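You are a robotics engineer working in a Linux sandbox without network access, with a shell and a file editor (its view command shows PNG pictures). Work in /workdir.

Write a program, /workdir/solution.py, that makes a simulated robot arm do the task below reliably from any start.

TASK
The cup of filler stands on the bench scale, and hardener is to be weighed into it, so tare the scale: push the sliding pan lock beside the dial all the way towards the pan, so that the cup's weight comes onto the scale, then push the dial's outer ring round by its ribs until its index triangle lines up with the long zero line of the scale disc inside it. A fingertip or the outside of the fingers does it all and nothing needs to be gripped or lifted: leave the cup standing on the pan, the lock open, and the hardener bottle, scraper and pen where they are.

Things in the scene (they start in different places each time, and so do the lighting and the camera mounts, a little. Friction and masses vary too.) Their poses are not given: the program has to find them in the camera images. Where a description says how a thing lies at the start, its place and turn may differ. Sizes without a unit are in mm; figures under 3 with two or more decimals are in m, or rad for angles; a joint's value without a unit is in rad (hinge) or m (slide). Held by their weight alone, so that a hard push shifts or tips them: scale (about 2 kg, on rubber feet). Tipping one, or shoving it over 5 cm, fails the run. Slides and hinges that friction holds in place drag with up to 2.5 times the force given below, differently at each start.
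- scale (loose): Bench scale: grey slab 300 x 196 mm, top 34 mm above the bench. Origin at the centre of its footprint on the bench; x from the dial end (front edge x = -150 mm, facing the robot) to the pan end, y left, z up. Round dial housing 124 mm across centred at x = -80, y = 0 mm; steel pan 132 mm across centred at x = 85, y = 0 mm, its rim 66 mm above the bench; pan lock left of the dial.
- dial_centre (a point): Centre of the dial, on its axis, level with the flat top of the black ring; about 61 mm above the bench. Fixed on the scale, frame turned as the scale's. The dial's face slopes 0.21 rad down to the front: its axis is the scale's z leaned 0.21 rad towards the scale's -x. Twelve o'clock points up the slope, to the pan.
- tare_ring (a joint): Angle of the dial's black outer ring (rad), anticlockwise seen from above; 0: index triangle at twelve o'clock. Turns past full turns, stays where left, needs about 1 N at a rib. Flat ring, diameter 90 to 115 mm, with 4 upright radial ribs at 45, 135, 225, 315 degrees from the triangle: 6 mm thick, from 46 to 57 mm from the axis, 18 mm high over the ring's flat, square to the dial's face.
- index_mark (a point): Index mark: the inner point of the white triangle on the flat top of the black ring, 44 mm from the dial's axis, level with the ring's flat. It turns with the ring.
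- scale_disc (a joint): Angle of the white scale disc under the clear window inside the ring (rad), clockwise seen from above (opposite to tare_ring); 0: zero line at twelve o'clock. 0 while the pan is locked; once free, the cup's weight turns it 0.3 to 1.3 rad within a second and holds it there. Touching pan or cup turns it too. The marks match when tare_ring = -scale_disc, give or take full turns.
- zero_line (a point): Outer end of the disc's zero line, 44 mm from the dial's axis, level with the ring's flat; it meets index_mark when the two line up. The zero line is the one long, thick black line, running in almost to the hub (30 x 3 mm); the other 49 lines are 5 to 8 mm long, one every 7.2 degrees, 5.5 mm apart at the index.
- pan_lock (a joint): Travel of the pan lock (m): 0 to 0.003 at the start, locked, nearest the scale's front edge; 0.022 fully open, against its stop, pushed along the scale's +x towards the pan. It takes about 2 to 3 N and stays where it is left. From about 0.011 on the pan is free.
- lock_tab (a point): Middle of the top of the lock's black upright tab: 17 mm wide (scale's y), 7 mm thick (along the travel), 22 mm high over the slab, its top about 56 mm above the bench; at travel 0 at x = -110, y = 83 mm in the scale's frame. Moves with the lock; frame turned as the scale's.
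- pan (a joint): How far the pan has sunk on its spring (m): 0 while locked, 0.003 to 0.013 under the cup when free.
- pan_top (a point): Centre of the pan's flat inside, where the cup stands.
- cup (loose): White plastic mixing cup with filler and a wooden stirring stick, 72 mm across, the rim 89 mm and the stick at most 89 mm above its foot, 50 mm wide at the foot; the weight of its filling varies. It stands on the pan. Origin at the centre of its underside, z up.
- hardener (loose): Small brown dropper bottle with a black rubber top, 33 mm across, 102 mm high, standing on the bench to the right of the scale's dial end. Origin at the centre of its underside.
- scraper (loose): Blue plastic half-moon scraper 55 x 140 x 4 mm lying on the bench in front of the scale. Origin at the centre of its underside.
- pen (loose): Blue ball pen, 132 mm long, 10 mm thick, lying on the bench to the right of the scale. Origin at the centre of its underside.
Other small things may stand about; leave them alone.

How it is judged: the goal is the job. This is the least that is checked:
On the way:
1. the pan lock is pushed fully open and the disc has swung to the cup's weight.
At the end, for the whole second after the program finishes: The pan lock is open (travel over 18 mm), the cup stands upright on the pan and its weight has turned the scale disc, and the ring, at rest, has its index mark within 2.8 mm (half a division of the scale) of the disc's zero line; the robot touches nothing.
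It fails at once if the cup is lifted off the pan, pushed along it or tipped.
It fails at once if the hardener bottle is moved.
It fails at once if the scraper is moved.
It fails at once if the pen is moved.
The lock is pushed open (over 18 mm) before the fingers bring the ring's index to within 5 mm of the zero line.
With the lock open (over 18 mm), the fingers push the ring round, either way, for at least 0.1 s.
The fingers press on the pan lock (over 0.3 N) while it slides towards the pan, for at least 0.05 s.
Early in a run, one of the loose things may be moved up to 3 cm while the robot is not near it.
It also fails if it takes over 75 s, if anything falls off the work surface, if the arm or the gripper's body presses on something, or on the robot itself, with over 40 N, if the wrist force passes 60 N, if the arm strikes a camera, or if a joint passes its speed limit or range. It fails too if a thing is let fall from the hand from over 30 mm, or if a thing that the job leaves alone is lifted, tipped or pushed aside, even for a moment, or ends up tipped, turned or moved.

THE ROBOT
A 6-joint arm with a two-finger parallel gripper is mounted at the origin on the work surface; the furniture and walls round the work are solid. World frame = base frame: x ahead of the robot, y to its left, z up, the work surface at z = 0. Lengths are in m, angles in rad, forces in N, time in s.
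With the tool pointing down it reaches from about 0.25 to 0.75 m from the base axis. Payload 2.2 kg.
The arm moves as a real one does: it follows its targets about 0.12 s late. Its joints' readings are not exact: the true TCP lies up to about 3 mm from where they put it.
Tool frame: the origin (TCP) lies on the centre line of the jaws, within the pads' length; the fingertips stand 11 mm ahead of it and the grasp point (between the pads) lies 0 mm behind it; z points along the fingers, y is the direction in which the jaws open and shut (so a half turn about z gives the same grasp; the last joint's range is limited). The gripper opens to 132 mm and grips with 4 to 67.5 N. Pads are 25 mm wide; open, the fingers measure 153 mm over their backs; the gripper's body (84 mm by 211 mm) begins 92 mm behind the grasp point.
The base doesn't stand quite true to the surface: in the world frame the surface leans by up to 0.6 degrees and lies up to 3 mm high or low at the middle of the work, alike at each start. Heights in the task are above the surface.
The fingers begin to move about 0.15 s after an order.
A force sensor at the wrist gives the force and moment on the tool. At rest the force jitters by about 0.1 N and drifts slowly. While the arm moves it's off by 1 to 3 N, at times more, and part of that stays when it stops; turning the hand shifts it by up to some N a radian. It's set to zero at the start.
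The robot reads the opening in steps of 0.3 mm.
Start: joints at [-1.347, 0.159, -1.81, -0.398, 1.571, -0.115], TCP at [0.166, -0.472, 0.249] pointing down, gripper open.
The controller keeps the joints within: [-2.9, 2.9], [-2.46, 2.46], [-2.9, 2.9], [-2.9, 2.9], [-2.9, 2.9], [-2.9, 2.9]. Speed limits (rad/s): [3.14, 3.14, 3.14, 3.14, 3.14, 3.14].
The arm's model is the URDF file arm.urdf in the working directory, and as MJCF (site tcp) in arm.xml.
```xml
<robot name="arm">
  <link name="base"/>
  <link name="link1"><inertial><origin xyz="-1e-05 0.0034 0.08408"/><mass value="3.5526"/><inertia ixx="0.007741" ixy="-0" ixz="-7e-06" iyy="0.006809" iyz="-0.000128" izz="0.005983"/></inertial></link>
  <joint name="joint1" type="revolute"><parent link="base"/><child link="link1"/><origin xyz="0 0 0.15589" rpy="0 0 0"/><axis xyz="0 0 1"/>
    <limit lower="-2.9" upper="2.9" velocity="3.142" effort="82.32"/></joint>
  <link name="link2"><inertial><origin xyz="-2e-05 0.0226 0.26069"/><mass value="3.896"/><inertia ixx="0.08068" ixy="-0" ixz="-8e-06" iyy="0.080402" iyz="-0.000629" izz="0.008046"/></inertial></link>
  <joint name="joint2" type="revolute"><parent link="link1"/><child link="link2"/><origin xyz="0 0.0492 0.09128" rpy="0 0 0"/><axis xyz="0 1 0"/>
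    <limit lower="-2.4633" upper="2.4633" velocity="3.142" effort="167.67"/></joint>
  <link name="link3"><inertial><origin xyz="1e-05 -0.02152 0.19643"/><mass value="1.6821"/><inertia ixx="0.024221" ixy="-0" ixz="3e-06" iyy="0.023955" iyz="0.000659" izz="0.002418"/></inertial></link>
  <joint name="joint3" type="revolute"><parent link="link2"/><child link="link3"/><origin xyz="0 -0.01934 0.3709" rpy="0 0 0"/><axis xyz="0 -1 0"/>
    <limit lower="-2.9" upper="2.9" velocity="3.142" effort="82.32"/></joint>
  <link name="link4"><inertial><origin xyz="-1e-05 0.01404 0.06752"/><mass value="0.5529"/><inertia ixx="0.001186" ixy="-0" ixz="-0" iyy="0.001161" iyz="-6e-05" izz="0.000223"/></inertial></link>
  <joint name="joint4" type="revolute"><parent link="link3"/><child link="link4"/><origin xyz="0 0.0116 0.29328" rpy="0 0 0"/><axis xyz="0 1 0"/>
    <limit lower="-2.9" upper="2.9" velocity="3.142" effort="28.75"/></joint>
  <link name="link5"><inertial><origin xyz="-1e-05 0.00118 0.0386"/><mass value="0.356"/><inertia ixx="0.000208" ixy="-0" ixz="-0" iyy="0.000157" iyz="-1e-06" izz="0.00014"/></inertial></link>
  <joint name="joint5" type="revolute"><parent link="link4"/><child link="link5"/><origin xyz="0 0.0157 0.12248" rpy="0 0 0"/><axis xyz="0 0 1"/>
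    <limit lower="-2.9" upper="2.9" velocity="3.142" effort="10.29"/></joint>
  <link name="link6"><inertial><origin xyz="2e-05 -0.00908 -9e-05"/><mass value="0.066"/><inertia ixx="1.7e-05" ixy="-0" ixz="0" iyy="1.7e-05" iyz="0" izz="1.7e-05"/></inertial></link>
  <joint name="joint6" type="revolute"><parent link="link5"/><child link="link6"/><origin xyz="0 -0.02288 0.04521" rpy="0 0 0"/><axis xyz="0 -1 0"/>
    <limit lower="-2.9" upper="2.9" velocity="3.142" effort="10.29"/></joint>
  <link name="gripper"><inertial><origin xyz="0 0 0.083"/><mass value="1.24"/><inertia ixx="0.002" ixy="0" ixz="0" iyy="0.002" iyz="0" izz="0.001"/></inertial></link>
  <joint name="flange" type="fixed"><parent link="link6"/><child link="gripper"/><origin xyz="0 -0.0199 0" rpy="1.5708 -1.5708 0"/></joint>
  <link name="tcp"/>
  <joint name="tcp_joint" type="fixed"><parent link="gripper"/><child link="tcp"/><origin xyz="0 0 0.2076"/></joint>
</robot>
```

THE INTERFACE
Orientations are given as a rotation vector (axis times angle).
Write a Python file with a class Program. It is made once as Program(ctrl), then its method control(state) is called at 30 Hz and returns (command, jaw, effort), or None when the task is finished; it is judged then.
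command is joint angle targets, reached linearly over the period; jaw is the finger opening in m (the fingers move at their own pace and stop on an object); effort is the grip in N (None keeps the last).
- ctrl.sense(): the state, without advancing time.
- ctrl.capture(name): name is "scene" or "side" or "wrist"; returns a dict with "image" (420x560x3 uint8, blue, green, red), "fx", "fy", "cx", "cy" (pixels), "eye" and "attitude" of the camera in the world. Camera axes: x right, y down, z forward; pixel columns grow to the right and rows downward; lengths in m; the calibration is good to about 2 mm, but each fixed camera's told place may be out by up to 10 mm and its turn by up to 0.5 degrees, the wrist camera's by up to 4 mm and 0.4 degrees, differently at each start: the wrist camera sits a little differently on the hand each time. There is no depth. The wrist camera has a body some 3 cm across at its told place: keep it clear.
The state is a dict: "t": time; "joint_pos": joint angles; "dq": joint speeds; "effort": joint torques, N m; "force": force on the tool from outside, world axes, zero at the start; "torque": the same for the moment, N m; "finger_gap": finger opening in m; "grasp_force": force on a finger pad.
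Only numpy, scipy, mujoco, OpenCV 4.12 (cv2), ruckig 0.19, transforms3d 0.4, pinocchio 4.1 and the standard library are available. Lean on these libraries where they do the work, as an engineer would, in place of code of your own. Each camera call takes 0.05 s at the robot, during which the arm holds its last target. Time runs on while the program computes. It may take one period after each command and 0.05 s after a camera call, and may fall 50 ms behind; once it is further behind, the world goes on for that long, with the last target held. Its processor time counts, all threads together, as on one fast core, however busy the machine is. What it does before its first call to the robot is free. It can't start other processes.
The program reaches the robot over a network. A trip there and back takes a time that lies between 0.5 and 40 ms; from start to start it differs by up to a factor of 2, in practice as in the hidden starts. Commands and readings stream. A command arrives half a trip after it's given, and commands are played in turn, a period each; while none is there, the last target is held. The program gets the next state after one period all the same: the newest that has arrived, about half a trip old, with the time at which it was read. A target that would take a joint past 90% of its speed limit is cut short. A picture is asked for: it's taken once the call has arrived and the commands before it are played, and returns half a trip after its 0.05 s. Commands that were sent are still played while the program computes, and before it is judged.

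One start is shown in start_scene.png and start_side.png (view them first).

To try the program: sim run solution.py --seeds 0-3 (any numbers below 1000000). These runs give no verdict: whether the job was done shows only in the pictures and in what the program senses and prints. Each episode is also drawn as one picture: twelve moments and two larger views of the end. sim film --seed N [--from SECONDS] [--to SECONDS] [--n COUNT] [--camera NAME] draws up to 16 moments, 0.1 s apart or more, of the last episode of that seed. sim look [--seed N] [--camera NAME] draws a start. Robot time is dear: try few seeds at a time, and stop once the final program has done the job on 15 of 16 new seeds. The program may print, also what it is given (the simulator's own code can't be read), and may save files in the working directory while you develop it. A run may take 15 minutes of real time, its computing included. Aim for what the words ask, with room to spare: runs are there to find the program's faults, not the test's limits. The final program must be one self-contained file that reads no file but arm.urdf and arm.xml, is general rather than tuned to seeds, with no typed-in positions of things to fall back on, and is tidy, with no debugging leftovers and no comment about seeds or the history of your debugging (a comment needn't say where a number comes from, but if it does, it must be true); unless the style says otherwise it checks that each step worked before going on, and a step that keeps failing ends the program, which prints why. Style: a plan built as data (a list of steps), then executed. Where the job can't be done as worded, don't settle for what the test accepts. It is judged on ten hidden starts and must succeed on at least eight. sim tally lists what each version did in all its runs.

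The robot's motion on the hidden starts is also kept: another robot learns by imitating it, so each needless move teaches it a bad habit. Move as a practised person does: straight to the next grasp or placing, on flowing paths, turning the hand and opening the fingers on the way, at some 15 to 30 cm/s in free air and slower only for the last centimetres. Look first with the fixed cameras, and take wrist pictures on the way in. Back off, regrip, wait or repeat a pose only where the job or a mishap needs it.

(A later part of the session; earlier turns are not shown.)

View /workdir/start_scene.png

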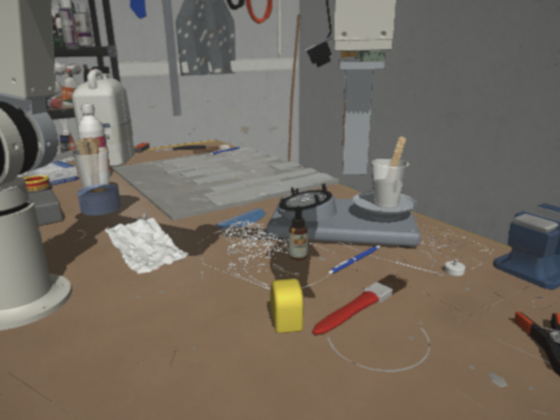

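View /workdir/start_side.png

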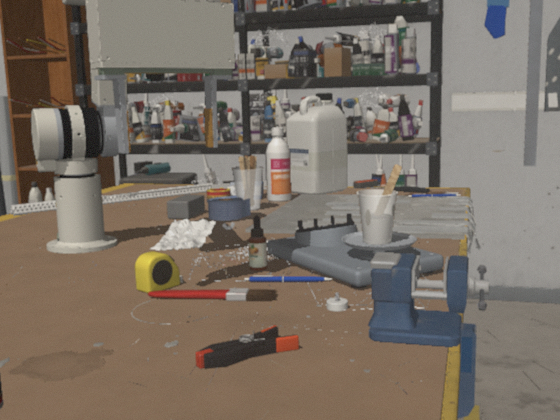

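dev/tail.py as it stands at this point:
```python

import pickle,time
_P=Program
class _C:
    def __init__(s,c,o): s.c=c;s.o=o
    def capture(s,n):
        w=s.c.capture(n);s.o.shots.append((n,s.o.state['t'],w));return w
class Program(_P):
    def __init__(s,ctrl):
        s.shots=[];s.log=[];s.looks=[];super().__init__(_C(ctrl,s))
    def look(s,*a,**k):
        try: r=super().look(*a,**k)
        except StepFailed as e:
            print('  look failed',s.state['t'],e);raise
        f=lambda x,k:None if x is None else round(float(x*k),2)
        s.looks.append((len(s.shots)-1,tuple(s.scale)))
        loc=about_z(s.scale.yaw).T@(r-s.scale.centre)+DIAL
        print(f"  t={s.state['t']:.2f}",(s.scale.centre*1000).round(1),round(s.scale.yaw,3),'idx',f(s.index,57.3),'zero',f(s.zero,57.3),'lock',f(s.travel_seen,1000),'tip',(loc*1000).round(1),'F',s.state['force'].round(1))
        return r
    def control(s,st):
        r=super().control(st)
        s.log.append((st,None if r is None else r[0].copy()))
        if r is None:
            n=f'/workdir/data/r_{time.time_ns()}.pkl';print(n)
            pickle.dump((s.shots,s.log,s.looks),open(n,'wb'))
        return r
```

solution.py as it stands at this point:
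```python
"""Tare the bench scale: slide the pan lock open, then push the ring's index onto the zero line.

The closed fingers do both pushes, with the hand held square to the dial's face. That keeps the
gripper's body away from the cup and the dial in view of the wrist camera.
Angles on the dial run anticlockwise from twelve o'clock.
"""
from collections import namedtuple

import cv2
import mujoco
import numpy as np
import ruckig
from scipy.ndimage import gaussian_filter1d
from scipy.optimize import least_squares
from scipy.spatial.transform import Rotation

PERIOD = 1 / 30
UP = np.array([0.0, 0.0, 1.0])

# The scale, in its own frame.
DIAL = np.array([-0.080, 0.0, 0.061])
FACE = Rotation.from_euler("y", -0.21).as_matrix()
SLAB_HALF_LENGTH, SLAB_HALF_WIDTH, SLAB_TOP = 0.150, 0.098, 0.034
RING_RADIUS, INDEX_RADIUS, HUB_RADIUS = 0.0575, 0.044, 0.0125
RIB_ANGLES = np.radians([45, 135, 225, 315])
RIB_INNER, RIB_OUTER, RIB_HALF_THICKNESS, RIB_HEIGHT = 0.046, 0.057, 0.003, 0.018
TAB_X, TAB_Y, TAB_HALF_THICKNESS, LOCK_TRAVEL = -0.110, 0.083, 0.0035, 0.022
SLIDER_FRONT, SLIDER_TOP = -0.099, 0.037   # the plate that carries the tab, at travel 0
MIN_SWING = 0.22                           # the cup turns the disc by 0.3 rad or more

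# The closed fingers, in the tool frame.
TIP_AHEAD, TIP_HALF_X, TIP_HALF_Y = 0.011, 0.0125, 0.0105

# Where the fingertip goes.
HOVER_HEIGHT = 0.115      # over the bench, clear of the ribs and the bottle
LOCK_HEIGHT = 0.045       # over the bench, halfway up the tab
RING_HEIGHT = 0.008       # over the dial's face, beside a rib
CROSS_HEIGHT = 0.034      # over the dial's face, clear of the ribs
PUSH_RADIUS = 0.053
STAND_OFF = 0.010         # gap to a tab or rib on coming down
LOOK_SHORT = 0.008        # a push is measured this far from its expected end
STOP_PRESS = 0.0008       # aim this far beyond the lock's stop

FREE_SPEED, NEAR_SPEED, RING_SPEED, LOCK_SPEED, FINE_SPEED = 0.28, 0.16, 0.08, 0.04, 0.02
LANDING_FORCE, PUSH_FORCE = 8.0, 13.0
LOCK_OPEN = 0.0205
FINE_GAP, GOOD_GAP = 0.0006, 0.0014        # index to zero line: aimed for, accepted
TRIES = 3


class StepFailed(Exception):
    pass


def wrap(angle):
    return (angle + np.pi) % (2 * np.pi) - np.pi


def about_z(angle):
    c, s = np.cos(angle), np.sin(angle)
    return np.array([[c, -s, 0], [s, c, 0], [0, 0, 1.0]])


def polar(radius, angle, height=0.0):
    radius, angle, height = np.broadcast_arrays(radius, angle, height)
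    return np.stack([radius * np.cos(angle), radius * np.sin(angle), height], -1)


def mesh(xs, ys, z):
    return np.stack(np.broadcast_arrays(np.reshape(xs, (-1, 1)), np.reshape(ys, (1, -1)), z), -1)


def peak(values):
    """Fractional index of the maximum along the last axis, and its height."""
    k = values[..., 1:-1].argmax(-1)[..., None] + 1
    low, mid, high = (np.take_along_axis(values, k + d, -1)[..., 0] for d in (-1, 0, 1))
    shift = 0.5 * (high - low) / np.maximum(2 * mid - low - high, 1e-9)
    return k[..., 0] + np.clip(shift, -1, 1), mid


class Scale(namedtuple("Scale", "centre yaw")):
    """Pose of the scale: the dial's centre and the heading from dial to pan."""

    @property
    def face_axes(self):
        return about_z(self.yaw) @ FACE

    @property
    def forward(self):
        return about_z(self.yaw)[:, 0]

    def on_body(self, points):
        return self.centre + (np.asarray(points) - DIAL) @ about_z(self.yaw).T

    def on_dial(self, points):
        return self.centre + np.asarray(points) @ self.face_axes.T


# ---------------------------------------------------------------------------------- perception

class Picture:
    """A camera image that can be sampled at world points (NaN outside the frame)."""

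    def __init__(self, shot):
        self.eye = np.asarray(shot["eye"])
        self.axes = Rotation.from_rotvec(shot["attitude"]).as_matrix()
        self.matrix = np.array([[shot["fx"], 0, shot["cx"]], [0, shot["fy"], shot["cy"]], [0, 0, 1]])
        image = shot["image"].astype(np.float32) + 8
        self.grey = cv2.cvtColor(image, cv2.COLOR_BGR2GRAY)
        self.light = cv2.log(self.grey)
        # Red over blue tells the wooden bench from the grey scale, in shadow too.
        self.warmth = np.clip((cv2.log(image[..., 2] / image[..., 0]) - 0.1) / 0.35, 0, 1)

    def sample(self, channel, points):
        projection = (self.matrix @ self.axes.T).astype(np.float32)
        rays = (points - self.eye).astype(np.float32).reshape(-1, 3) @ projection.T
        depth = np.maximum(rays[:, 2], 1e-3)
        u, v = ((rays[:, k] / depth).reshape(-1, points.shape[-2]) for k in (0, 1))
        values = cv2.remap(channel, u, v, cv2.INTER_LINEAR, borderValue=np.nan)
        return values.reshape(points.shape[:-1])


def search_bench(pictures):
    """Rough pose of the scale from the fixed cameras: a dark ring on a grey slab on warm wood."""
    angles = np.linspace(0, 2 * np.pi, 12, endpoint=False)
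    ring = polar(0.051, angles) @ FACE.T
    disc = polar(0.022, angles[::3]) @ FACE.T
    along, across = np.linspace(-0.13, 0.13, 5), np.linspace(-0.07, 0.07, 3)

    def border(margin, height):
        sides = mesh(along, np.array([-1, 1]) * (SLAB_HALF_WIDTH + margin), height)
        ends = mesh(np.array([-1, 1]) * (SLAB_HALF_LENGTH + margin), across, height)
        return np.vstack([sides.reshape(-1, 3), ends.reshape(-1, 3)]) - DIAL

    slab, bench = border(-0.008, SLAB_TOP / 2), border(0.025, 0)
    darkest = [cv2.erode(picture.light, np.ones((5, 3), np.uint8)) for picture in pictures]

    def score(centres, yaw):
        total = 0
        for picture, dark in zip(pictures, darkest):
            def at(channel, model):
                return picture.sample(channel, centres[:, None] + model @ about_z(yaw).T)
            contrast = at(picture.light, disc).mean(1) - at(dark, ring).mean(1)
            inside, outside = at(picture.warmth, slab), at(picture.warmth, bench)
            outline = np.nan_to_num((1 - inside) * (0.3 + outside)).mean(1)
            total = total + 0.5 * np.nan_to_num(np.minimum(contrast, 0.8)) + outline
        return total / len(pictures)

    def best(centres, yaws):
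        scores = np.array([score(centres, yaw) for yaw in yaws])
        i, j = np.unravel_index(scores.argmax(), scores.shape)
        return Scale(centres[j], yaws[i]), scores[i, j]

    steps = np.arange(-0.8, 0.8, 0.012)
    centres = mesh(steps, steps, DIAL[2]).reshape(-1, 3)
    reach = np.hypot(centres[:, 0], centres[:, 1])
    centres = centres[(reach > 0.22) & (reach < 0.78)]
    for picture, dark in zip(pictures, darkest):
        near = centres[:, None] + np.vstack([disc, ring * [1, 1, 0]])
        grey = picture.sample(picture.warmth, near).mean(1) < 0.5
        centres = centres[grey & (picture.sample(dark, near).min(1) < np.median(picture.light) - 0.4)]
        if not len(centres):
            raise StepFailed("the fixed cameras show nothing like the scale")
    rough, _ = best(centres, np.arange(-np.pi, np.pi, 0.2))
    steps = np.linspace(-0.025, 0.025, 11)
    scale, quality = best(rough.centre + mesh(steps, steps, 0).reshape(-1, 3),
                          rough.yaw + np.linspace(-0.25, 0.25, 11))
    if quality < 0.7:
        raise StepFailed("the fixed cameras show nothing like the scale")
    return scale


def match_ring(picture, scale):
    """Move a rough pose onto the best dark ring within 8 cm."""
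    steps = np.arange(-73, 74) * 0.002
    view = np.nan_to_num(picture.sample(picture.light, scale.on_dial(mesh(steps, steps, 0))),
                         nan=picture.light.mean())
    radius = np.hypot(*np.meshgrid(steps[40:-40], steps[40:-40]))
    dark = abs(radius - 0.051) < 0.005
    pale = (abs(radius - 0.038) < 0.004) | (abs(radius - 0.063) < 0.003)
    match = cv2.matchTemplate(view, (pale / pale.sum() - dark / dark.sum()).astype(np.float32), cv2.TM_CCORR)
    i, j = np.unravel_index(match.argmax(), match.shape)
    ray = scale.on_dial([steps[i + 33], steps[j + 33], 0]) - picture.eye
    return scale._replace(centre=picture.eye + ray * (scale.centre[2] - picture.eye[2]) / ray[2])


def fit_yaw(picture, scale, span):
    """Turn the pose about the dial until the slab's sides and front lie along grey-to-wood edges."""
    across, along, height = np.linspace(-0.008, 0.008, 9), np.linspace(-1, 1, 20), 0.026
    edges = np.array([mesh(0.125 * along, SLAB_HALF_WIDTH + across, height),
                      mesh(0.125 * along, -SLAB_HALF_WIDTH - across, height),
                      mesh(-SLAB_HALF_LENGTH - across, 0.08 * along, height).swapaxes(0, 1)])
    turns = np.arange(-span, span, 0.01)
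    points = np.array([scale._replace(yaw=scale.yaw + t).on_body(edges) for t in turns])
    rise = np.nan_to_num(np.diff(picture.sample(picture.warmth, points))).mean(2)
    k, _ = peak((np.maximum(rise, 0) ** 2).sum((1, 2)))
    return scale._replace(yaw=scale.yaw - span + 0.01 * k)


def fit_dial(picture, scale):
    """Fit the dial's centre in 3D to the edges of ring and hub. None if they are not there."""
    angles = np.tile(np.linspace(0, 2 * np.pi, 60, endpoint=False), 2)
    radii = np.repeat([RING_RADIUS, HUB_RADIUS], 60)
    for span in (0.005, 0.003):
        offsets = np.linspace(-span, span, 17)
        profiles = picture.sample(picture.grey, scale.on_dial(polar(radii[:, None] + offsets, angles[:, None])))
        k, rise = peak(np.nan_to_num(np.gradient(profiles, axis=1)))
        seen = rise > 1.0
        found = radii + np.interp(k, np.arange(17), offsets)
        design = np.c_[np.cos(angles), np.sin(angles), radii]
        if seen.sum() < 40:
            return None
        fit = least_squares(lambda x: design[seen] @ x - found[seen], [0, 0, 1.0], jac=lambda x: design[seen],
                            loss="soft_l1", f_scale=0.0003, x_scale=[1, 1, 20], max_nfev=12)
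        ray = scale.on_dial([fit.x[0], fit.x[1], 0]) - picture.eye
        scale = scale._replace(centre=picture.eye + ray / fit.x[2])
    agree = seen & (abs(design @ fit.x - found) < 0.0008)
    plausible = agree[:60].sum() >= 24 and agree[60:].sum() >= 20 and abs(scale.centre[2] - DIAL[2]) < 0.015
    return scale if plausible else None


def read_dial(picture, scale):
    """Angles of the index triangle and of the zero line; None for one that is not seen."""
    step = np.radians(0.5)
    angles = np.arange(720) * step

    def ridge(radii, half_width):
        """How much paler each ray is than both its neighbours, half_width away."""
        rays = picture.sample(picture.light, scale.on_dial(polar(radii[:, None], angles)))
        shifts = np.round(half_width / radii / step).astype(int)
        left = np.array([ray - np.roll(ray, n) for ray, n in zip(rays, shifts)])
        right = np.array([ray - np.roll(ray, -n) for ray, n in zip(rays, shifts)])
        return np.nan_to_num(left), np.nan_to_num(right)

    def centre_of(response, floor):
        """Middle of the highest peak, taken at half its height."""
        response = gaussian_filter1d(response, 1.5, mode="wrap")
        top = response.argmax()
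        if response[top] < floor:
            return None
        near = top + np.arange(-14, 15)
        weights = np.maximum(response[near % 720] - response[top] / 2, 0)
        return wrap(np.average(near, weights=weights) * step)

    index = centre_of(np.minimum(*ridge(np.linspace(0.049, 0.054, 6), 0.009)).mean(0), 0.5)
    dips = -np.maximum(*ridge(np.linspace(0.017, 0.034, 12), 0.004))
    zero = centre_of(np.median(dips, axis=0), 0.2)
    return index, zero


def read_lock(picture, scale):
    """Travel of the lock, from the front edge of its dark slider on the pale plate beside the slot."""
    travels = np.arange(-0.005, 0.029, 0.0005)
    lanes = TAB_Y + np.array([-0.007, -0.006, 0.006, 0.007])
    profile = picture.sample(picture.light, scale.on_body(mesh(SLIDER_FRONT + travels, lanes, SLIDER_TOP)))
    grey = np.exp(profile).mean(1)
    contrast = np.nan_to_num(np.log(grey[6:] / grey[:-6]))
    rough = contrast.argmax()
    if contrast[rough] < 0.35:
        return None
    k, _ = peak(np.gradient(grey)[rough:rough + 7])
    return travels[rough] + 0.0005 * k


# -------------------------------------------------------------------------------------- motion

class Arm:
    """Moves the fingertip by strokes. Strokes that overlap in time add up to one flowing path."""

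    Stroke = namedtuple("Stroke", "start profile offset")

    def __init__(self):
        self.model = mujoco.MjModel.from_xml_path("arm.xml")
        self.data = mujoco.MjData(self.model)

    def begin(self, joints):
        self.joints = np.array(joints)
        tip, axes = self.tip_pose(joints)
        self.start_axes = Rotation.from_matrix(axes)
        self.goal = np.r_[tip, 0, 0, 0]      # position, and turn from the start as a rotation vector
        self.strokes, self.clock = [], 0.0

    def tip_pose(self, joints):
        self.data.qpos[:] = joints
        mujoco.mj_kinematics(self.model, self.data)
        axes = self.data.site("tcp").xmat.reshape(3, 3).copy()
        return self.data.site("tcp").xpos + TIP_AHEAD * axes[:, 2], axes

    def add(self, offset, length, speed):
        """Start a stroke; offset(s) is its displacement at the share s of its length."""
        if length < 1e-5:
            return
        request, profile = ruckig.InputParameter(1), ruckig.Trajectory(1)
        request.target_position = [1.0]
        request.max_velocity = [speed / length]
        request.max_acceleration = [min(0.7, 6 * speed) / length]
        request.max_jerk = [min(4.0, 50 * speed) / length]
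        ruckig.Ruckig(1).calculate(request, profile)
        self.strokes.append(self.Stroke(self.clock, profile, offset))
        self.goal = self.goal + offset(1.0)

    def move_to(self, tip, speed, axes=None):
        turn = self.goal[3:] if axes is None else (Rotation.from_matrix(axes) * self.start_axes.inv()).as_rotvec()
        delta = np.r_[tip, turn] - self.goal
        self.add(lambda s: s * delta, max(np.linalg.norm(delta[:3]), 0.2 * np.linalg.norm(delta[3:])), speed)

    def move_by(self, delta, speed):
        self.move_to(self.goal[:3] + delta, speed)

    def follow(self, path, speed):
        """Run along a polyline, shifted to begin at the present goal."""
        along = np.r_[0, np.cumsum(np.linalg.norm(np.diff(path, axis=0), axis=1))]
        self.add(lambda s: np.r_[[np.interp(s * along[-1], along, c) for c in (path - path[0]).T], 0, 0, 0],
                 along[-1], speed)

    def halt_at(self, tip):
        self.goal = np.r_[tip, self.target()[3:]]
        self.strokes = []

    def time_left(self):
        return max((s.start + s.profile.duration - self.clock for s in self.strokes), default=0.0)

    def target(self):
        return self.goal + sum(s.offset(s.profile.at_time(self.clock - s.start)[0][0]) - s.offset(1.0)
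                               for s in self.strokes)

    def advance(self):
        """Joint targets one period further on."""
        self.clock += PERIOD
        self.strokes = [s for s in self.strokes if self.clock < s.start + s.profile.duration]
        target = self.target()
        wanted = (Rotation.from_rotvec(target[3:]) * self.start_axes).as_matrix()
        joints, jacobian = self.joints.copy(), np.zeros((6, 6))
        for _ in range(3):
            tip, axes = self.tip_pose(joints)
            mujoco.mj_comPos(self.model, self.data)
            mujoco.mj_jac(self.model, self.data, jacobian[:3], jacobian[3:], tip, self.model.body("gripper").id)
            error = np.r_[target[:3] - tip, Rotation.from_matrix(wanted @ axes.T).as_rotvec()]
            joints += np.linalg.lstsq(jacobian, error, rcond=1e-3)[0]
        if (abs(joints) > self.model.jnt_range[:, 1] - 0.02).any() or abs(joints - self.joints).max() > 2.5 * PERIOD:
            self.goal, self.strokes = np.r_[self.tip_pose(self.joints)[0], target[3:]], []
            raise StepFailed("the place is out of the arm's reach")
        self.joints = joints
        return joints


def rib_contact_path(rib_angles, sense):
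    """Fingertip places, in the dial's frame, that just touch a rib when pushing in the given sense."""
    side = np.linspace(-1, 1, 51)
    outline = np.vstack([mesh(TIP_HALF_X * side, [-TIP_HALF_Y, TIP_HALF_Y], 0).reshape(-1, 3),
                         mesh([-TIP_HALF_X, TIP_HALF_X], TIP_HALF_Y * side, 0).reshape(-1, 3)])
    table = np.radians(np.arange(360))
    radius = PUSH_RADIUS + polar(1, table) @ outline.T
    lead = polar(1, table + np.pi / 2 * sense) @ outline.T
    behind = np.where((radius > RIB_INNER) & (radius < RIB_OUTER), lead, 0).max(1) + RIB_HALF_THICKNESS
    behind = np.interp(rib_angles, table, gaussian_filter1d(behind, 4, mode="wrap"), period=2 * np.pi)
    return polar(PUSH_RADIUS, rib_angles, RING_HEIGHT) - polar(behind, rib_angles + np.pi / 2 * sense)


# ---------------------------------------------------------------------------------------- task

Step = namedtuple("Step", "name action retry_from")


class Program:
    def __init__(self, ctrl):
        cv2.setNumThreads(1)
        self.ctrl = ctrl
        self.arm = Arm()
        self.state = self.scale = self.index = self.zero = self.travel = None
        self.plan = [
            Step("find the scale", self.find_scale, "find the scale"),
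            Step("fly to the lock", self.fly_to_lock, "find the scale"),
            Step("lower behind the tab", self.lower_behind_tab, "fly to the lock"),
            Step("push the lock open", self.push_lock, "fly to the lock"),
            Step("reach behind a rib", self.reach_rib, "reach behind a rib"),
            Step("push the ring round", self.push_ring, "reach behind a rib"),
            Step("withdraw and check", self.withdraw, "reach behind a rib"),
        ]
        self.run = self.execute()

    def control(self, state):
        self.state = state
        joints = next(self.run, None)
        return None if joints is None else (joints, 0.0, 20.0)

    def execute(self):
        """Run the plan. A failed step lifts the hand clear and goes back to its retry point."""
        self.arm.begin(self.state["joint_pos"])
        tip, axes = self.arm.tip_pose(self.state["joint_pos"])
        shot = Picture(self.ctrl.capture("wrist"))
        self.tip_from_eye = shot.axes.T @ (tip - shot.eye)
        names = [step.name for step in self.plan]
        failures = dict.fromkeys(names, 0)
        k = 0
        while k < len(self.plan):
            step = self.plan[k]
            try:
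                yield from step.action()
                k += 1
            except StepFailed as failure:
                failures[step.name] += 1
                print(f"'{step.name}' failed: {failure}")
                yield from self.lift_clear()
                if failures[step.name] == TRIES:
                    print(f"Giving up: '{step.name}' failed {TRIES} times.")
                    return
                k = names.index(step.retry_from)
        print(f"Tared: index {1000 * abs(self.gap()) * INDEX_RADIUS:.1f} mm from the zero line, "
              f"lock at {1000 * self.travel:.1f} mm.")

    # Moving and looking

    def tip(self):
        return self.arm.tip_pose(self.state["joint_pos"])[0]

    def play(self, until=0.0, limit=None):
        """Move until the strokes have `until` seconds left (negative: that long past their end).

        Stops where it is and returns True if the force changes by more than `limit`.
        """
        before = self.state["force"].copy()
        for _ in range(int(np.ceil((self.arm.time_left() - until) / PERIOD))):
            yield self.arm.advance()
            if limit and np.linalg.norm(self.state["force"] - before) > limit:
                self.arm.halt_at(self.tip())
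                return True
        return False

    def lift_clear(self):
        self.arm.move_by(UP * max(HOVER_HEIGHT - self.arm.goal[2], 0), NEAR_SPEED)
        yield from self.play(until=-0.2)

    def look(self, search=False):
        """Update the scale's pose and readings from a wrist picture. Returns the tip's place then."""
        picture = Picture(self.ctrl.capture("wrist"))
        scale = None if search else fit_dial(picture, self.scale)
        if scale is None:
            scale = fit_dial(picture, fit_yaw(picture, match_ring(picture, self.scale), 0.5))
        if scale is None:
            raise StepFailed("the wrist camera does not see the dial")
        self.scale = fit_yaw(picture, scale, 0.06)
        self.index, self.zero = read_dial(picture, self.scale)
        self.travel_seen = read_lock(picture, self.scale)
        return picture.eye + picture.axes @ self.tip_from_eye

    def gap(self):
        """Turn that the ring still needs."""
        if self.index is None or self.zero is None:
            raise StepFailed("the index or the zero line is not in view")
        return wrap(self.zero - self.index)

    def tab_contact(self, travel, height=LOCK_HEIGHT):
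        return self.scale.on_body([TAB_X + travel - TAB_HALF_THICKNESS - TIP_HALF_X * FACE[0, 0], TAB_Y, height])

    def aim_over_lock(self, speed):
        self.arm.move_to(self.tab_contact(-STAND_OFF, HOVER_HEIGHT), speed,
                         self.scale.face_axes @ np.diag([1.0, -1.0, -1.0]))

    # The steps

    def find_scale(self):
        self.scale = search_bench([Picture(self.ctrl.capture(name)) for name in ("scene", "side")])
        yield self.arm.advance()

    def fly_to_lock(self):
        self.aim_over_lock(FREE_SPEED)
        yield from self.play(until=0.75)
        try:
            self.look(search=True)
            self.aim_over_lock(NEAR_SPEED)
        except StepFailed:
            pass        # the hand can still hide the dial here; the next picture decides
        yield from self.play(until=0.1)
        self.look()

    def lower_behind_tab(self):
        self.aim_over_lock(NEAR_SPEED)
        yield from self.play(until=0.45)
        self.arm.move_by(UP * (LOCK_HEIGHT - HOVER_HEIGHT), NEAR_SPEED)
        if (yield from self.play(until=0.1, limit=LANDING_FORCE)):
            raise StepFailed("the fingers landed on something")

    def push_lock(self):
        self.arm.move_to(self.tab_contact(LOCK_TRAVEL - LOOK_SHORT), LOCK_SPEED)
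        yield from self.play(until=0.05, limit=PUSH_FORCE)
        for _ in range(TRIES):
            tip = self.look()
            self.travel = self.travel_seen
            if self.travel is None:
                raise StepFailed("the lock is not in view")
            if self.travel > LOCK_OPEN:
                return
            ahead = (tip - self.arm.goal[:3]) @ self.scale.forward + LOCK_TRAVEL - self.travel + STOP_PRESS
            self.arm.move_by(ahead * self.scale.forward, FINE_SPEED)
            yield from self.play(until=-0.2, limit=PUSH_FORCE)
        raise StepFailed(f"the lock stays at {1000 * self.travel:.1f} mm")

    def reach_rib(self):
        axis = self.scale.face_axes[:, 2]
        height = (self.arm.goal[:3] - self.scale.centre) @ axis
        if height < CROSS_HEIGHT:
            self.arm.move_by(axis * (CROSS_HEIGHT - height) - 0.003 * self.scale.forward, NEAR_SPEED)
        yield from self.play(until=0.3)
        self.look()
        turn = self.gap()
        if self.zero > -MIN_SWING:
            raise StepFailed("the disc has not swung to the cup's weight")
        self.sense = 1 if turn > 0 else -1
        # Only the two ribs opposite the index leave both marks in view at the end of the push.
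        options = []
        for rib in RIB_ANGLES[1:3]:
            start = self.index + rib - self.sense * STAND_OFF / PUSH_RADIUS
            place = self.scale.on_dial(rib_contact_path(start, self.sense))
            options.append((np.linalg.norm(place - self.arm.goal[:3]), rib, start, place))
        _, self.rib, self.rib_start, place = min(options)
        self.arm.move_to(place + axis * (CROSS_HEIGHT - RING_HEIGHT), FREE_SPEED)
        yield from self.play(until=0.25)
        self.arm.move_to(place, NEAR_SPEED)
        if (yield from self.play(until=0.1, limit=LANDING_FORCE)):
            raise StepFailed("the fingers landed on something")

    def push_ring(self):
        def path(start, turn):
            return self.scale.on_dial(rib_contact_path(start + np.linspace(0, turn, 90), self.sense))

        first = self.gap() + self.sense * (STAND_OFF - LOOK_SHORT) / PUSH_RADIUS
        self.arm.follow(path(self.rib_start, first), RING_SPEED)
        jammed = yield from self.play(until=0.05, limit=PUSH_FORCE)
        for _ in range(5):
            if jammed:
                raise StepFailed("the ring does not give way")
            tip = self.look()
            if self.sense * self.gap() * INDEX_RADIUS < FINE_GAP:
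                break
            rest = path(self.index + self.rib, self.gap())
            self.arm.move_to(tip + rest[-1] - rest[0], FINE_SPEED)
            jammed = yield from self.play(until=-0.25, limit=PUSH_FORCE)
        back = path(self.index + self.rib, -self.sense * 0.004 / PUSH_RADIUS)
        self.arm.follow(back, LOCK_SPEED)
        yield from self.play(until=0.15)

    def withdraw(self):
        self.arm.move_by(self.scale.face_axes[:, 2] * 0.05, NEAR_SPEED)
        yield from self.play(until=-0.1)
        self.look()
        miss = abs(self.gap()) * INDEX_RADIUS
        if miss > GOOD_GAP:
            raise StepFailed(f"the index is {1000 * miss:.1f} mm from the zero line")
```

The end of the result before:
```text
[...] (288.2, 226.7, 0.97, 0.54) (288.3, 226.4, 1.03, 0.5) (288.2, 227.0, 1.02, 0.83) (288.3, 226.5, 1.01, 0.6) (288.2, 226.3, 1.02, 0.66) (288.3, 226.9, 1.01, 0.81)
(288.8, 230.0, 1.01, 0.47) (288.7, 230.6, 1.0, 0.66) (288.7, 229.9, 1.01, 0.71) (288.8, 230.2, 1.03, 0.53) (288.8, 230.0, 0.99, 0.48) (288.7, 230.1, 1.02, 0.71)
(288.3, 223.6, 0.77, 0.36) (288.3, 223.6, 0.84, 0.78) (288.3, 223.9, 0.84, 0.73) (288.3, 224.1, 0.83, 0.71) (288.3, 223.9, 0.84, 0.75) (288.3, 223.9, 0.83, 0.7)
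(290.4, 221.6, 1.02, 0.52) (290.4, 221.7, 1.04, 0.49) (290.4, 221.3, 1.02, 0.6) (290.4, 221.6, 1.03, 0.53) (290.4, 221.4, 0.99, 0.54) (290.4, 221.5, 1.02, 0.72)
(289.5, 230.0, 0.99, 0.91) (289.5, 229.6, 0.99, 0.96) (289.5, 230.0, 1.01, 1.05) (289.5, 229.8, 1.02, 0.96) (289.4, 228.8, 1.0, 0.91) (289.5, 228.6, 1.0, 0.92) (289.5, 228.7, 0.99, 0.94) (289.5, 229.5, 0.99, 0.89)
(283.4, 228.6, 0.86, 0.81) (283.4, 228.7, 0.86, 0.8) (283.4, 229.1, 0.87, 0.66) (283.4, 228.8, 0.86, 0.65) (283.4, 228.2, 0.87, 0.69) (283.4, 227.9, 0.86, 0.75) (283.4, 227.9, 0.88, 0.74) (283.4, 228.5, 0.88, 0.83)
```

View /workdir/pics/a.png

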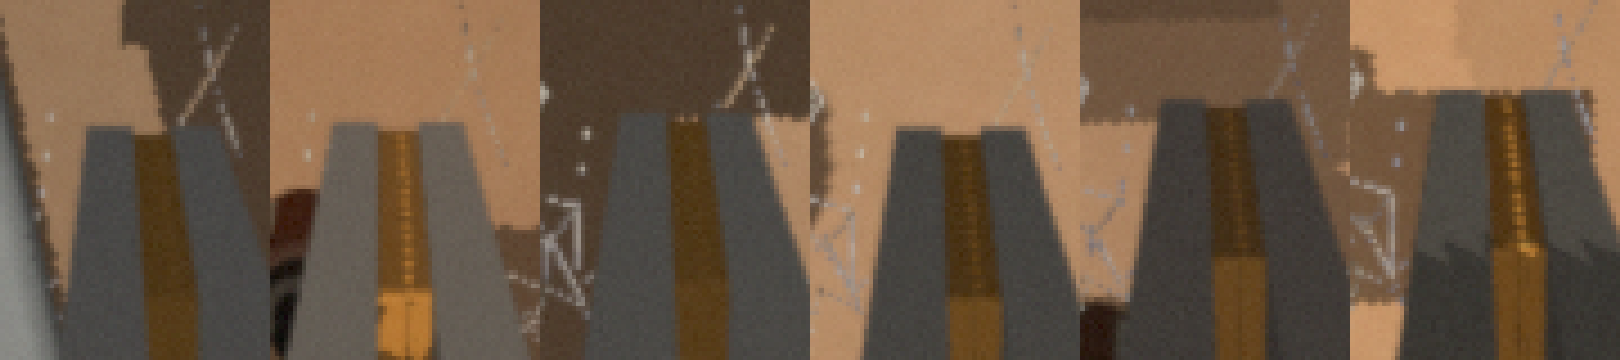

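```bash
cd /workdir; python - <<'E'
s=open('solution.py').read()
def rep(a,b,new):
    global s
    i=s.index(a);j=s.index(b,i) if b else len(s);s=s[:i]+new+s[j:]
rep('PUSH_RADIUS =','class StepFailed','''PUSH_RADIUS = 0.054       # just outside a rib's middle, so that its inner end cannot snag
STAND_OFF = 0.009         # gap to a tab or rib on coming down
EASE_OFF = 0.003          # a push slows down this far from its expected end

FREE_SPEED, NEAR_SPEED, RING_SPEED, LOCK_SPEED, FINE_SPEED = 0.28, 0.16, 0.08, 0.04, 0.01
LANDING_FORCE, JAM_FORCE, STOP_FORCE = 8.0, 13.0, 3.0
LOCK_OPEN = 0.020
FINE_GAP, GOOD_GAP = 0.0007, 0.0015        # index to zero line: aimed for, accepted
TRIES = 3


''')
rep('        # Red over blue','    def sample','''        # Red over blue tells the orange pads, the wooden bench and the grey scale apart, in shadow too.
        self.redness = cv2.log(image[..., 2] / image[..., 0])
        self.warmth = np.clip((self.redness - 0.1) / 0.35, 0, 1)

    def hide_hand(self, u, v):
        """Blank the fingers, whose tip is at pixel (u, v), and the gripper's body below them."""
        rows, columns = self.grey.shape
        outline = np.array([(u - 18, v - 3), (u + 18, v - 3), (u + 40, v + 64), (columns, v + 64),
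                            (columns, rows), (0, rows), (0, v + 64), (u - 34, v + 64)], np.int32)
        hand = cv2.fillPoly(np.zeros((rows, columns), np.uint8), [outline], 1) > 0
        for channel in (self.grey, self.light, self.warmth):
            channel[hand] = np.nan

''')
s=s.replace('nan=picture.light.mean()','nan=np.nanmean(picture.light)')
s=s.replace('def match_ring','''def find_fingertip(picture, expected):
    """Pixel at which the orange stripe of the shut pads ends, near the expected one; or None."""
    u0, v0 = np.round(expected).astype(int) - [30, 20]
    patch = cv2.blur(picture.redness[v0:v0 + 60, u0:u0 + 61], (5, 1))
    stripe = patch[:, 9:-9] - np.maximum(patch[:, :-18], patch[:, 18:])
    column = patch[:, 9 + stripe[38:48].mean(0).argmax()]
    row, step = peak(gaussian_filter1d(column[4:48] - column[:44], 1))
    across = stripe[int(row) + 4:int(row) + 12].mean(0)
    if step < 0.2 or across.max() < 0.4:
        return None
    middle = np.average(np.arange(len(across)), weights=np.maximum(across - across.max() / 2, 0))
    return np.array([u0 + 9 + middle, v0 + 2 + row])


def match_ring''')
s=s.replace('''grey-to-wood edges."""''','''grey-to-wood edges.

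    Returns the pose and the strength of those edges.
    """''')
s=s.replace('''    k, _ = peak((np.maximum(rise, 0) ** 2).sum((1, 2)))
    return scale._replace(yaw=scale.yaw - span + 0.01 * k)''','''    k, strength = peak((np.maximum(rise, 0) ** 2).sum((1, 2)))
    return scale._replace(yaw=scale.yaw - span + 0.01 * k), strength''')
rep('def read_dial','# -------------------------------------------------------------------------------------- motion','''def read_dial(picture, scale):
    """Angles of the index triangle and of the zero line; None for one that is not seen."""
    step = np.radians(0.5)
    angles = np.arange(720) * step

    def mark(radii, half_widths, sign):
        """Response of each ray to a pale (+1) or dark (-1) mark of the given outline, and its contrast.

        Both flanks must be there, so the edge of a shadow does not count.
        """
        def ray(channel, sideways):
            points = polar(radii[:, None], angles + (sideways / radii)[:, None])
            return sign * picture.sample(channel, scale.on_dial(points))

        left, right = (ray(picture.light, side * (half_widths - 0.001)) -
                       ray(picture.light, side * (half_widths + 0.001)) for side in (1, -1))
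        flanks = np.nan_to_num(np.sqrt(np.maximum(left, 0) * np.maximum(right, 0))).mean(0)
        around = np.maximum(ray(picture.grey, half_widths + 0.0025), ray(picture.grey, -half_widths - 0.0025))
        contrast = np.median(np.nan_to_num(ray(picture.grey, 0 * half_widths) - around), axis=0)
        response = gaussian_filter1d(flanks, 1.5, mode="wrap")
        top = (response * np.sqrt(np.maximum(contrast, 0))).argmax()
        near = top + np.arange(-8, 9)
        weights = np.maximum(response[near % 720] - response[top] / 2, 1e-9)
        if DEBUG is not None:
            sc=response * np.sqrt(np.maximum(contrast, 0));o=np.roll(sc,-top)[20:-20].max();DEBUG.append((round(float(response[top]),2),round(float(contrast[top])),round(float(o/sc[top]),2)))
        return wrap(np.average(near, weights=weights) * step), response[top], contrast[top]

    radii = np.linspace(0.048, 0.054, 9)
    index, flanks, contrast = mark(radii, INDEX_TAPER * (radii - INDEX_RADIUS), 1)
    if flanks < 0.3 or contrast < 25:
        index = None
    radii = np.linspace(0.018, 0.040, 14)
    zero, flanks, contrast = mark(radii, np.full(14, ZERO_HALF_WIDTH), -1)
    if flanks < 0.12 or contrast < 12:
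        zero = None
    return index, zero


def read_lock(picture, scale):
    """Travel of the lock, from the front edge of its dark slider on the pale plate beside the slot."""
    travels = np.arange(-0.005, 0.029, 0.0005)
    lanes = TAB_Y + np.array([-0.007, -0.006, 0.006, 0.007])
    grey = picture.sample(picture.grey, scale.on_body(mesh(SLIDER_FRONT + travels, lanes, SLIDER_TOP))).mean(1)
    k, rise = peak(np.nan_to_num(grey[4:] - grey[:-4]))
    return travels[2] + 0.0005 * k if rise > 12 else None


DEBUG = None
''')
s=s.replace('RIB_ANGLES =','INDEX_TAPER, ZERO_HALF_WIDTH = 0.46, 0.0015   # the triangle\'s half width per unit of its length\nRIB_ANGLES =')
rep('        self.state = self.scale','        self.plan','''        self.state = None
        self.forces = deque(maxlen=4)
        self.tip_in_camera = self.corner_in_camera = None    # as the told camera mount has them
        self.corner_pixels = []                              # where the fingertip's corner is seen
        self.scale = self.index = self.zero = self.travel = None
        self.rib = self.sense = None                         # the rib pushed, and which way
''')
s=s.replace('import namedtuple','import deque, namedtuple')
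s=s.replace('''        self.state = state
''','''        self.state = state
        self.forces.append(state["force"])
''')
rep('        shot = Picture(','        names =','''        camera = Picture(self.ctrl.capture("wrist"))
        self.tip_in_camera = camera.axes.T @ (tip - camera.eye)
        self.corner_in_camera = camera.axes.T @ (tip + TIP_HALF_X * axes[:, 0] - camera.eye)
''')
rep('        print(f"Tared',None,'''        print(f"Tared: the index is {1000 * abs(self.gap()) * INDEX_RADIUS:.1f} mm from the zero line.")

    # Moving and looking

    def tip(self):
        return self.arm.tip_pose(self.state["joint_pos"])[0]

    def play(self, until=0.0, limit=None, against=None):
        """Move until the strokes have `until` seconds left (negative: that long past their end).

        Halts and returns True if the force (its part along `against`, if given) changes by over `limit`.
        """
        before = np.mean(self.forces, axis=0)
        for _ in range(int(np.ceil((self.arm.time_left() - until) / PERIOD))):
            yield self.arm.advance()
            change = self.state["force"] - before
            if limit and (np.linalg.norm(change) if against is None else change @ against) > limit:
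                self.arm.halt_at(self.tip())
                return True
        return False

    def lift_clear(self):
        self.arm.move_by(UP * max(HOVER_HEIGHT - self.arm.goal[2], 0), NEAR_SPEED)
        yield from self.play(until=-0.2)

    def wrist_picture(self):
        """A picture with the camera's place corrected by where it sees the fingertip, and the tip's place."""
        picture = Picture(self.ctrl.capture("wrist"))
        tip = picture.eye + picture.axes @ self.tip_in_camera
        depth = self.corner_in_camera[2]
        expected = (picture.matrix @ self.corner_in_camera)[:2] / depth
        seen = find_fingertip(picture, expected)
        if seen is not None:
            self.corner_pixels.append(seen)
        pixel = np.median(self.corner_pixels, axis=0) if self.corner_pixels else expected
        picture.eye = picture.eye - picture.axes[:, :2] @ ((pixel - expected) / np.diag(picture.matrix)[:2] * depth)
        picture.hide_hand(*pixel)
        return picture, tip

    def look(self, search=False):
        """Update the scale's pose and readings from a wrist picture. Returns the tip's place then."""
        picture, tip = self.wrist_picture()
        scale = None if search else fit_dial(picture, self.scale)
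        if scale is None:
            scale, _ = fit_yaw(picture, match_ring(picture, self.scale), 0.7)
            scale = fit_dial(picture, match_ring(picture, scale))
        if scale is None:
            raise StepFailed("the wrist camera does not see the dial")
        scale, strength = fit_yaw(picture, scale, 0.1)
        if DEBUG is not None: DEBUG.append(round(float(strength),2))
        if strength < 0.1:
            raise StepFailed("the wrist camera does not see the scale's outline")
        self.scale = scale
        self.index, self.zero = read_dial(picture, scale)
        self.travel = read_lock(picture, scale)
        return tip

    def gap(self):
        """Turn that the ring still needs."""
        if self.index is None or self.zero is None:
            raise StepFailed("the index or the zero line is not in view")
        return wrap(self.zero - self.index)

    def tab_contact(self, travel, height=LOCK_HEIGHT):
        return self.scale.on_body([TAB_X + travel - TAB_HALF_THICKNESS - TIP_HALF_X * FACE[0, 0], TAB_Y, height])

    def aim_over_lock(self, speed):
        self.arm.move_to(self.tab_contact(-STAND_OFF, HOVER_HEIGHT), speed,
                         self.scale.face_axes @ np.diag([1.0, -1.0, -1.0]))

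    def rib_path(self, rib, turn, lead_in=0.0):
        """Fingertip path that pushes a rib through a turn, from `lead_in` metres short of touching it."""
        angles = self.index + rib + np.linspace(-self.sense * lead_in / PUSH_RADIUS, turn, 90)
        return self.scale.on_dial(rib_contact_path(angles, self.sense))

    # The steps

    def find_scale(self):
        self.scale = search_bench([Picture(self.ctrl.capture(name)) for name in ("scene", "side")])
        yield self.arm.advance()

    def fly_to_lock(self):
        self.aim_over_lock(FREE_SPEED)
        yield from self.play(until=0.75)
        try:
            self.look(search=True)
            self.aim_over_lock(NEAR_SPEED)
        except StepFailed:
            yield from self.play()      # the hand can hide the dial on the way; it cannot over the lock
        yield from self.play(until=0.35)
        self.look()

    def lower_behind_tab(self):
        self.aim_over_lock(NEAR_SPEED)
        yield from self.play(until=0.45)
        self.arm.move_by(UP * (LOCK_HEIGHT - HOVER_HEIGHT), NEAR_SPEED)
        if (yield from self.play(until=0.3, limit=LANDING_FORCE)):
            raise StepFailed("the fingers landed on something")

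    def push_lock(self):
        self.arm.move_to(self.tab_contact(LOCK_TRAVEL - EASE_OFF), LOCK_SPEED)
        if (yield from self.play(until=0.12, limit=JAM_FORCE)):
            raise StepFailed("the lock does not give way")
        self.arm.move_to(self.tab_contact(LOCK_TRAVEL + 0.005), FINE_SPEED)
        at_stop = yield from self.play(until=-0.15, limit=STOP_FORCE, against=-self.scale.forward)
        self.arm.move_by(-0.003 * self.scale.forward, LOCK_SPEED)
        yield from self.play(until=0.15)
        index = self.index
        self.look()
        if self.index is None:          # hidden by the hand here, and not moved since the last picture
            self.index = index
        if not at_stop or self.travel is None or self.travel < LOCK_OPEN:
            raise StepFailed("the lock has not reached its stop")
        if self.zero is None or self.zero > -MIN_SWING:
            raise StepFailed("the disc has not swung to the cup's weight")

    def reach_rib(self):
        axis = self.scale.face_axes[:, 2]
        height = (self.arm.goal[:3] - self.scale.centre) @ axis
        self.sense = 1 if self.gap() > 0 else -1
        # Only the two ribs opposite the index leave both marks in view at the end of the push.
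        places = {rib: self.rib_path(rib, 0, STAND_OFF)[0] for rib in RIB_ANGLES[1:3]}
        self.rib = min(places, key=lambda rib: np.linalg.norm(places[rib] - self.arm.goal[:3]))
        self.arm.move_by(axis * max(CROSS_HEIGHT - height, 0), NEAR_SPEED)
        yield from self.play(until=0.33)
        self.arm.move_to(places[self.rib] + axis * (CROSS_HEIGHT - RING_HEIGHT), FREE_SPEED)
        yield from self.play(until=0.3)
        self.arm.move_to(places[self.rib], NEAR_SPEED)
        if (yield from self.play(until=0.2, limit=LANDING_FORCE)):
            raise StepFailed("the fingers landed on something")

    def push_ring(self):
        start = self.index
        short = self.sense * EASE_OFF / PUSH_RADIUS
        self.arm.follow(self.rib_path(self.rib, self.gap() - short, STAND_OFF), RING_SPEED)
        jammed = yield from self.play(until=0.15, limit=JAM_FORCE)
        for look in range(8):
            if jammed:
                raise StepFailed("the ring does not give way")
            tip = self.look()
            if look > 0 and self.sense * self.gap() * INDEX_RADIUS < FINE_GAP:
                break
            rest = self.rib_path(self.rib, self.gap())
            touching = abs(wrap(self.index - start)) > 0.03
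            if touching or look > 0:
                self.arm.move_to(tip + rest[-1] - rest[0], 2 * FINE_SPEED)
            jammed = yield from self.play(until=-0.2, limit=JAM_FORCE)
        self.arm.follow(self.rib_path(self.rib, -self.sense * 0.004 / PUSH_RADIUS), LOCK_SPEED)
        yield from self.play(until=0.2)

    def withdraw(self):
        self.arm.move_by(self.scale.face_axes[:, 2] * 0.05, NEAR_SPEED)
        yield from self.play(until=-0.1)
        self.look()
        miss = abs(self.gap()) * INDEX_RADIUS
        if miss > GOOD_GAP:
            raise StepFailed(f"the index is {1000 * miss:.1f} mm from the zero line")
''')
s=s.replace('''            Step("reach behind a rib", self.reach_rib, "reach behind a rib"),
            Step("push the ring round", self.push_ring, "reach behind a rib"),
            Step("withdraw and check", self.withdraw, "reach behind a rib"),
''','''            Step("reach behind a rib", self.reach_rib, "reach behind a rib"),
            Step("push the ring round", self.push_ring, "reach behind a rib"),
            Step("withdraw and check", self.withdraw, "reach behind a rib"),
''')
s=s.replace('''        axis = self.scale.face_axes[:, 2]
        height = (self.arm.goal[:3] - self.scale.centre) @ axis
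        self.sense''','''        if self.index is None or self.zero is None:
            # Hover over the front of the slab, from where the whole dial is in view.
            yield from self.lift_clear()
            self.arm.move_to(self.scale.on_body([-SLAB_HALF_LENGTH, 0, HOVER_HEIGHT]), NEAR_SPEED)
            yield from self.play(until=-0.1)
            self.look()
        axis = self.scale.face_axes[:, 2]
        height = (self.arm.goal[:3] - self.scale.centre) @ axis
        self.sense''')
s=s.replace('''                yield from self.lift_clear()
                if failures''','''                self.index = self.zero = None
                yield from self.lift_clear()
                if failures''')
open('solution.py','w').write(s)
t=open('dev/tail.py').read().replace('travel_seen','travel').replace("_P=Program","_P=Program\nDEBUG=[]").replace("s.state['force'].round(1))","s.state['force'].round(1),*DEBUG);DEBUG.clear()").replace("import pickle,time","import pickle,time\nnp.set_printoptions(suppress=True)")
open('dev/tail.py','w').write(t)
E
cat > dev/replay.py <<'E'
import pickle,glob,sys,time;sys.path.insert(0,'.')
import solution as S
from solution import *
np.set_printoptions(precision=1,suppress=True,linewidth=200)
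class C:
    def capture(s,n): return s.w
f=lambda x,k:None if x is None else round(float(x*k),2)
runs=[]
if len(sys.argv)<2:
  for fn in sorted(glob.glob('data/p1_*')):
    d,log=pickle.load(open(fn,'rb'));runs.append((d[0],d[1:],log[0][1]))
for fn in sorted(glob.glob('data/r_*'))[-int(sys.argv[1]) if len(sys.argv)>1 else 0:]:
    sh,log,_=pickle.load(open(fn,'rb'));runs.append(({n:w for n,t,w in sh[:3]},[w for n,t,w in sh[3:] if n=='wrist'],log[0][0]))
for d0,ws,st in runs:
    c=C();p=Program(c);tip,axes=p.arm.tip_pose(st['joint_pos']);cam=Picture(d0['wrist'])
    p.tip_in_camera=cam.axes.T@(tip-cam.eye);p.corner_in_camera=cam.axes.T@(tip+TIP_HALF_X*axes[:,0]-cam.eye)
    p.scale=search_bench([Picture(d0[n]) for n in('scene','side')]);print('coarse',p.scale.centre*1000,round(p.scale.yaw,3))
    for i,w in enumerate(ws):
        c.w=w;S.DEBUG=[];t=time.process_time()
        try:p.look(i==0)
        except StepFailed as e: print('   ',e,S.DEBUG);continue
        print('   ',p.scale.centre*1000,round(p.scale.yaw,3),f(p.index,57.3),f(p.zero,57.3),f(p.travel,1000),*S.DEBUG,len(p.corner_pixels),round(time.process_time()-t,3))
E
OMP_NUM_THREADS=1 python dev/replay.py
```

```text
coarse [ 381. -231.   61.] -0.892
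    [ 377.5 -227.    66.5] -0.953 83.7 -4.57 None 0.53 (0.88, 175, 0.01) (0.55, 65, 0.02) 1 0.02
    [ 378.4 -225.5   61.4] -0.954 82.7 -4.44 3.17 1.23 (0.89, 87, 0.14) (0.53, 62, 0.02) 2 0.011
    [ 378.6 -225.9   61.4] -0.954 82.74 -4.44 2.89 1.25 (0.86, 85, 0.03) (0.6, 67, 0.02) 3 0.01
    [ 378.5 -225.9   61.5] -0.954 82.76 -4.33 None 1.19 (0.83, 85, 0.03) (0.66, 68, 0.02) 4 0.01
    [ 378.6 -226.    61.5] -0.955 82.89 -4.33 None 1.12 (0.88, 87, 0.03) (0.66, 69, 0.02) 5 0.01
    [ 378.4 -225.8   61.2] -0.954 82.78 -4.39 2.79 1.21 (0.96, 85, 0.02) (0.69, 73, 0.02) 6 0.01
coarse [ 421. -210.   61.] -0.992
    [ 414.  -201.    65.2] -1.024 None -3.67 None 0.5 (0.08, 2, 0.75) (0.57, 71, 0.02) 1 0.017
    [ 415.  -199.3   62. ] -1.027 150.98 -3.72 2.89 0.98 (0.92, 162, 0.01) (0.51, 64, 0.02) 2 0.01
    [ 415.4 -199.8   62.2] -1.021 None -4.15 3.54 0.94 (0.03, 3, 0.67) (0.53, 62, 0.02) 3 0.01
    [ 415.7 -199.9   62.5] -1.022 None -3.95 3.42 1.07 (0.02, 2, 0.9) (0.51, 63, 0.02) 4 0.01
    [ 415.8 -199.9   62.9] -1.022 None -3.88 3.22 1.24 (0.03, 1, 0.8) (0.54, 66, 0.01) 5 0.01
    [ 415.7 -199.9   61.8] -1.023 None -3.88 3.17 1.05 (0.04, 2, 0.63) (0.58, 69, 0.02) 6 0.01
coarse [ 412. -265.   61.] -1.192
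    [ 410.9 -261.9   66.2] -1.255 108.83 -6.47 3.03 1.13 (0.9, 183, 0.01) (0.53, 65, 0.02) 1 0.017
    [ 411.7 -261.    62.1] -1.259 108.26 -6.31 3.35 1.12 (0.76, 170, 0.01) (0.46, 60, 0.02) 2 0.01
    [ 411.8 -261.4   62.3] -1.257 108.26 -6.27 3.57 1.16 (0.71, 170, 0.01) (0.49, 62, 0.02) 3 0.01
    [ 411.9 -261.6   62.5] -1.251 107.9 -6.58 4.3 1.25 (0.71, 167, 0.02) (0.53, 63, 0.02) 4 0.01
    [ 412.  -261.4   62.7] -1.252 107.84 -6.63 4.29 1.16 (0.74, 170, 0.01) (0.56, 67, 0.02) 5 0.01
    [ 412.  -261.6   62. ] -1.259 108.33 -6.25 3.51 1.03 (0.8, 171, 0.01) (0.56, 68, 0.02) 6 0.01
coarse [ 494. -219.   61.] -1.192
    [ 489.5 -231.5   62.4] -1.126 71.71 -5.28 1.1 1.16 (0.62, 172, 0.01) (0.36, 63, 0.03) 1 0.018
    [ 489.8 -231.8   59.9] -1.128 70.58 -5.17 1.45 1.42 (0.77, 172, 0.01) (0.57, 77, 0.02) 2 0.01
    [ 490.9 -231.3   58.7] -1.128 70.34 -5.39 1.69 1.35 (0.74, 166, 0.02) (0.5, 73, 0.02) 3 0.01
    [ 490.3 -231.7   59.7] -1.128 70.29 -5.3 1.53 1.46 (0.84, 170, 0.01) (0.62, 80, 0.01) 4 0.01
    [ 490.2 -231.9   59. ] -1.127 70.2 -5.37 1.83 1.26 (0.85, 172, 0.23) (0.63, 82, 0.01) 5 0.01
    [ 490.7 -231.7   59.3] -1.129 70.43 -5.33 1.37 1.19 (0.89, 175, 0.01) (0.7, 91, 0.01) 6 0.011
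coarse [ 441. -200.   61.] -0.842
    [ 436.4 -198.6   63.8] -1.027 25.33 -7.21 27.5 0.45 (0.66, 158, 0.01) (0.49, 77, 0.02) 1 0.016
    [ 438.5 -196.9   58.8] -1.025 24.13 -7.08 2.33 1.13 (0.8, 145, 0.01) (0.57, 76, 0.02) 2 0.01
    [ 438.9 -197.2   58.9] -1.024 23.72 -7.29 2.67 1.19 (0.79, 140, 0.01) (0.59, 71, 0.01) 3 0.01
    [ 439.2 -197.6   58.7] -1.019 23.24 -7.47 3.01 1.09 (0.79, 142, 0.02) (0.63, 78, 0.02) 4 0.01
    [ 439.3 -197.6   58.4] -1.027 23.89 -7.05 2.26 1.15 (0.84, 144, 0.01) (0.65, 79, 0.02) 5 0.01
    [ 439.2 -197.4   58.8] -1.026 23.83 -7.25 2.46 1.21 (0.89, 149, 0.01) (0.68, 83, 0.01) 6 0.01
coarse [ 479. -229.   61.] -1.292
    [ 480.1 -247.4   63.7] -1.277 163.95 -5.8 1.61 1.07 (0.93, 187, 0.04) (0.65, 87, 0.02) 1 0.017
    [ 481.2 -246.3   60.9] -1.279 164.44 -5.64 2.15 1.24 (0.87, 169, 0.03) (0.6, 85, 0.02) 2 0.01
    [ 481.5 -246.4   60.1] -1.279 164.76 -5.59 2.1 1.25 (0.87, 170, 0.01) (0.62, 88, 0.02) 3 0.01
    [ 481.6 -246.4   60.1] -1.281 165.24 -5.65 2.21 1.25 (0.87, 166, 0.01) (0.63, 89, 0.01) 4 0.01
    [ 481.7 -246.4   59.9] -1.281 165.1 -5.69 2.26 1.17 (0.9, 172, 0.01) (0.66, 92, 0.01) 5 0.01
    [ 481.7 -246.3   60.2] -1.281 164.83 -5.58 2.12 1.15 (0.97, 174, 0.01) (0.7, 97, 0.01) 6 0.01
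coarse [ 376. -231.   61.] -0.892
    [ 378.4 -225.2   62.5] -0.955 83.22 -4.48 2.84 1.19 (1.03, 178, 0.01) (0.64, 72, 0.02) 1 0.017
    [ 378.9 -225.9   60.9] -0.953 82.29 -4.49 3.62 1.04 (0.96, 179, 0.01) (0.7, 72, 0.02) 2 0.01
    [ 379.2 -226.2   61.4] -0.948 82.13 -5.31 8.89 0.89 (1.05, 187, 0.02) (0.84, 81, 0.02) 3 0.01
    [ 379.1 -226.2   61.5] -0.948 82.45 -32.4 22.78 0.64 (1.01, 186, 0.01) (0.84, 80, 0.02) 4 0.01
    [ 379.1 -226.    61.7] -0.95 82.41 -32.29 22.76 0.78 (0.99, 185, 0.01) (0.82, 78, 0.02) 5 0.009
    [ 378.7 -225.2   61.3] -0.953 -18.31 -32.35 22.61 0.79 (1.1, 189, 0.01) (0.75, 83, 0.01) 6 0.01
    [ 378.7 -225.4   60.7] -0.961 -32.22 -31.84 22.19 0.66 (1.14, 187, 0.0) (0.73, 84, 0.01) 7 0.01
    [ 378.6 -225.1   60.4] -0.963 -32.15 -31.71 21.93 0.72 (1.07, 186, 0.01) (0.67, 78, 0.01) 8 0.01
coarse [ 421. -210.   61.] -0.992
    [ 415.2 -199.8   63.2] -1.026 150.99 -3.75 2.66 0.93 (0.98, 96, 0.01) (0.62, 75, 0.02) 1 0.018
    [ 416.2 -200.    62.3] -1.019 151.31 -3.99 4.21 0.98 (0.86, 138, 0.01) (0.57, 63, 0.02) 2 0.011
    [ 416.9 -200.    62.7] -1.019 151.93 -4.99 8.71 0.99 (0.98, 149, 0.01) (0.65, 68, 0.02) 3 0.01
    [ 417.  -200.1   63. ] -1.025 152.28 -28.53 22.34 0.52 (1.01, 153, 0.0) (0.65, 68, 0.02) 4 0.01
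    [ 416.7 -200.2   62.4] -1.02 151.85 -28.82 22.78 0.56 (1.0, 153, 0.01) (0.64, 69, 0.02) 5 0.01
    [ 416.2 -199.9   61.4] -1.027 -43.5 -28.41 22.67 0.74 (0.98, 157, 0.0) (0.61, 73, 0.02) 6 0.01
    [ 416.1 -199.8   61.6] -1.024 -28.95 -28.62 22.88 0.77 (0.98, 160, 0.0) (0.62, 74, 0.02) 7 0.01
    [ 415.8 -199.7   61.5] -1.03 -28.58 -28.26 22.56 0.76 (0.9, 153, 0.0) (0.56, 69, 0.02) 8 0.01
```

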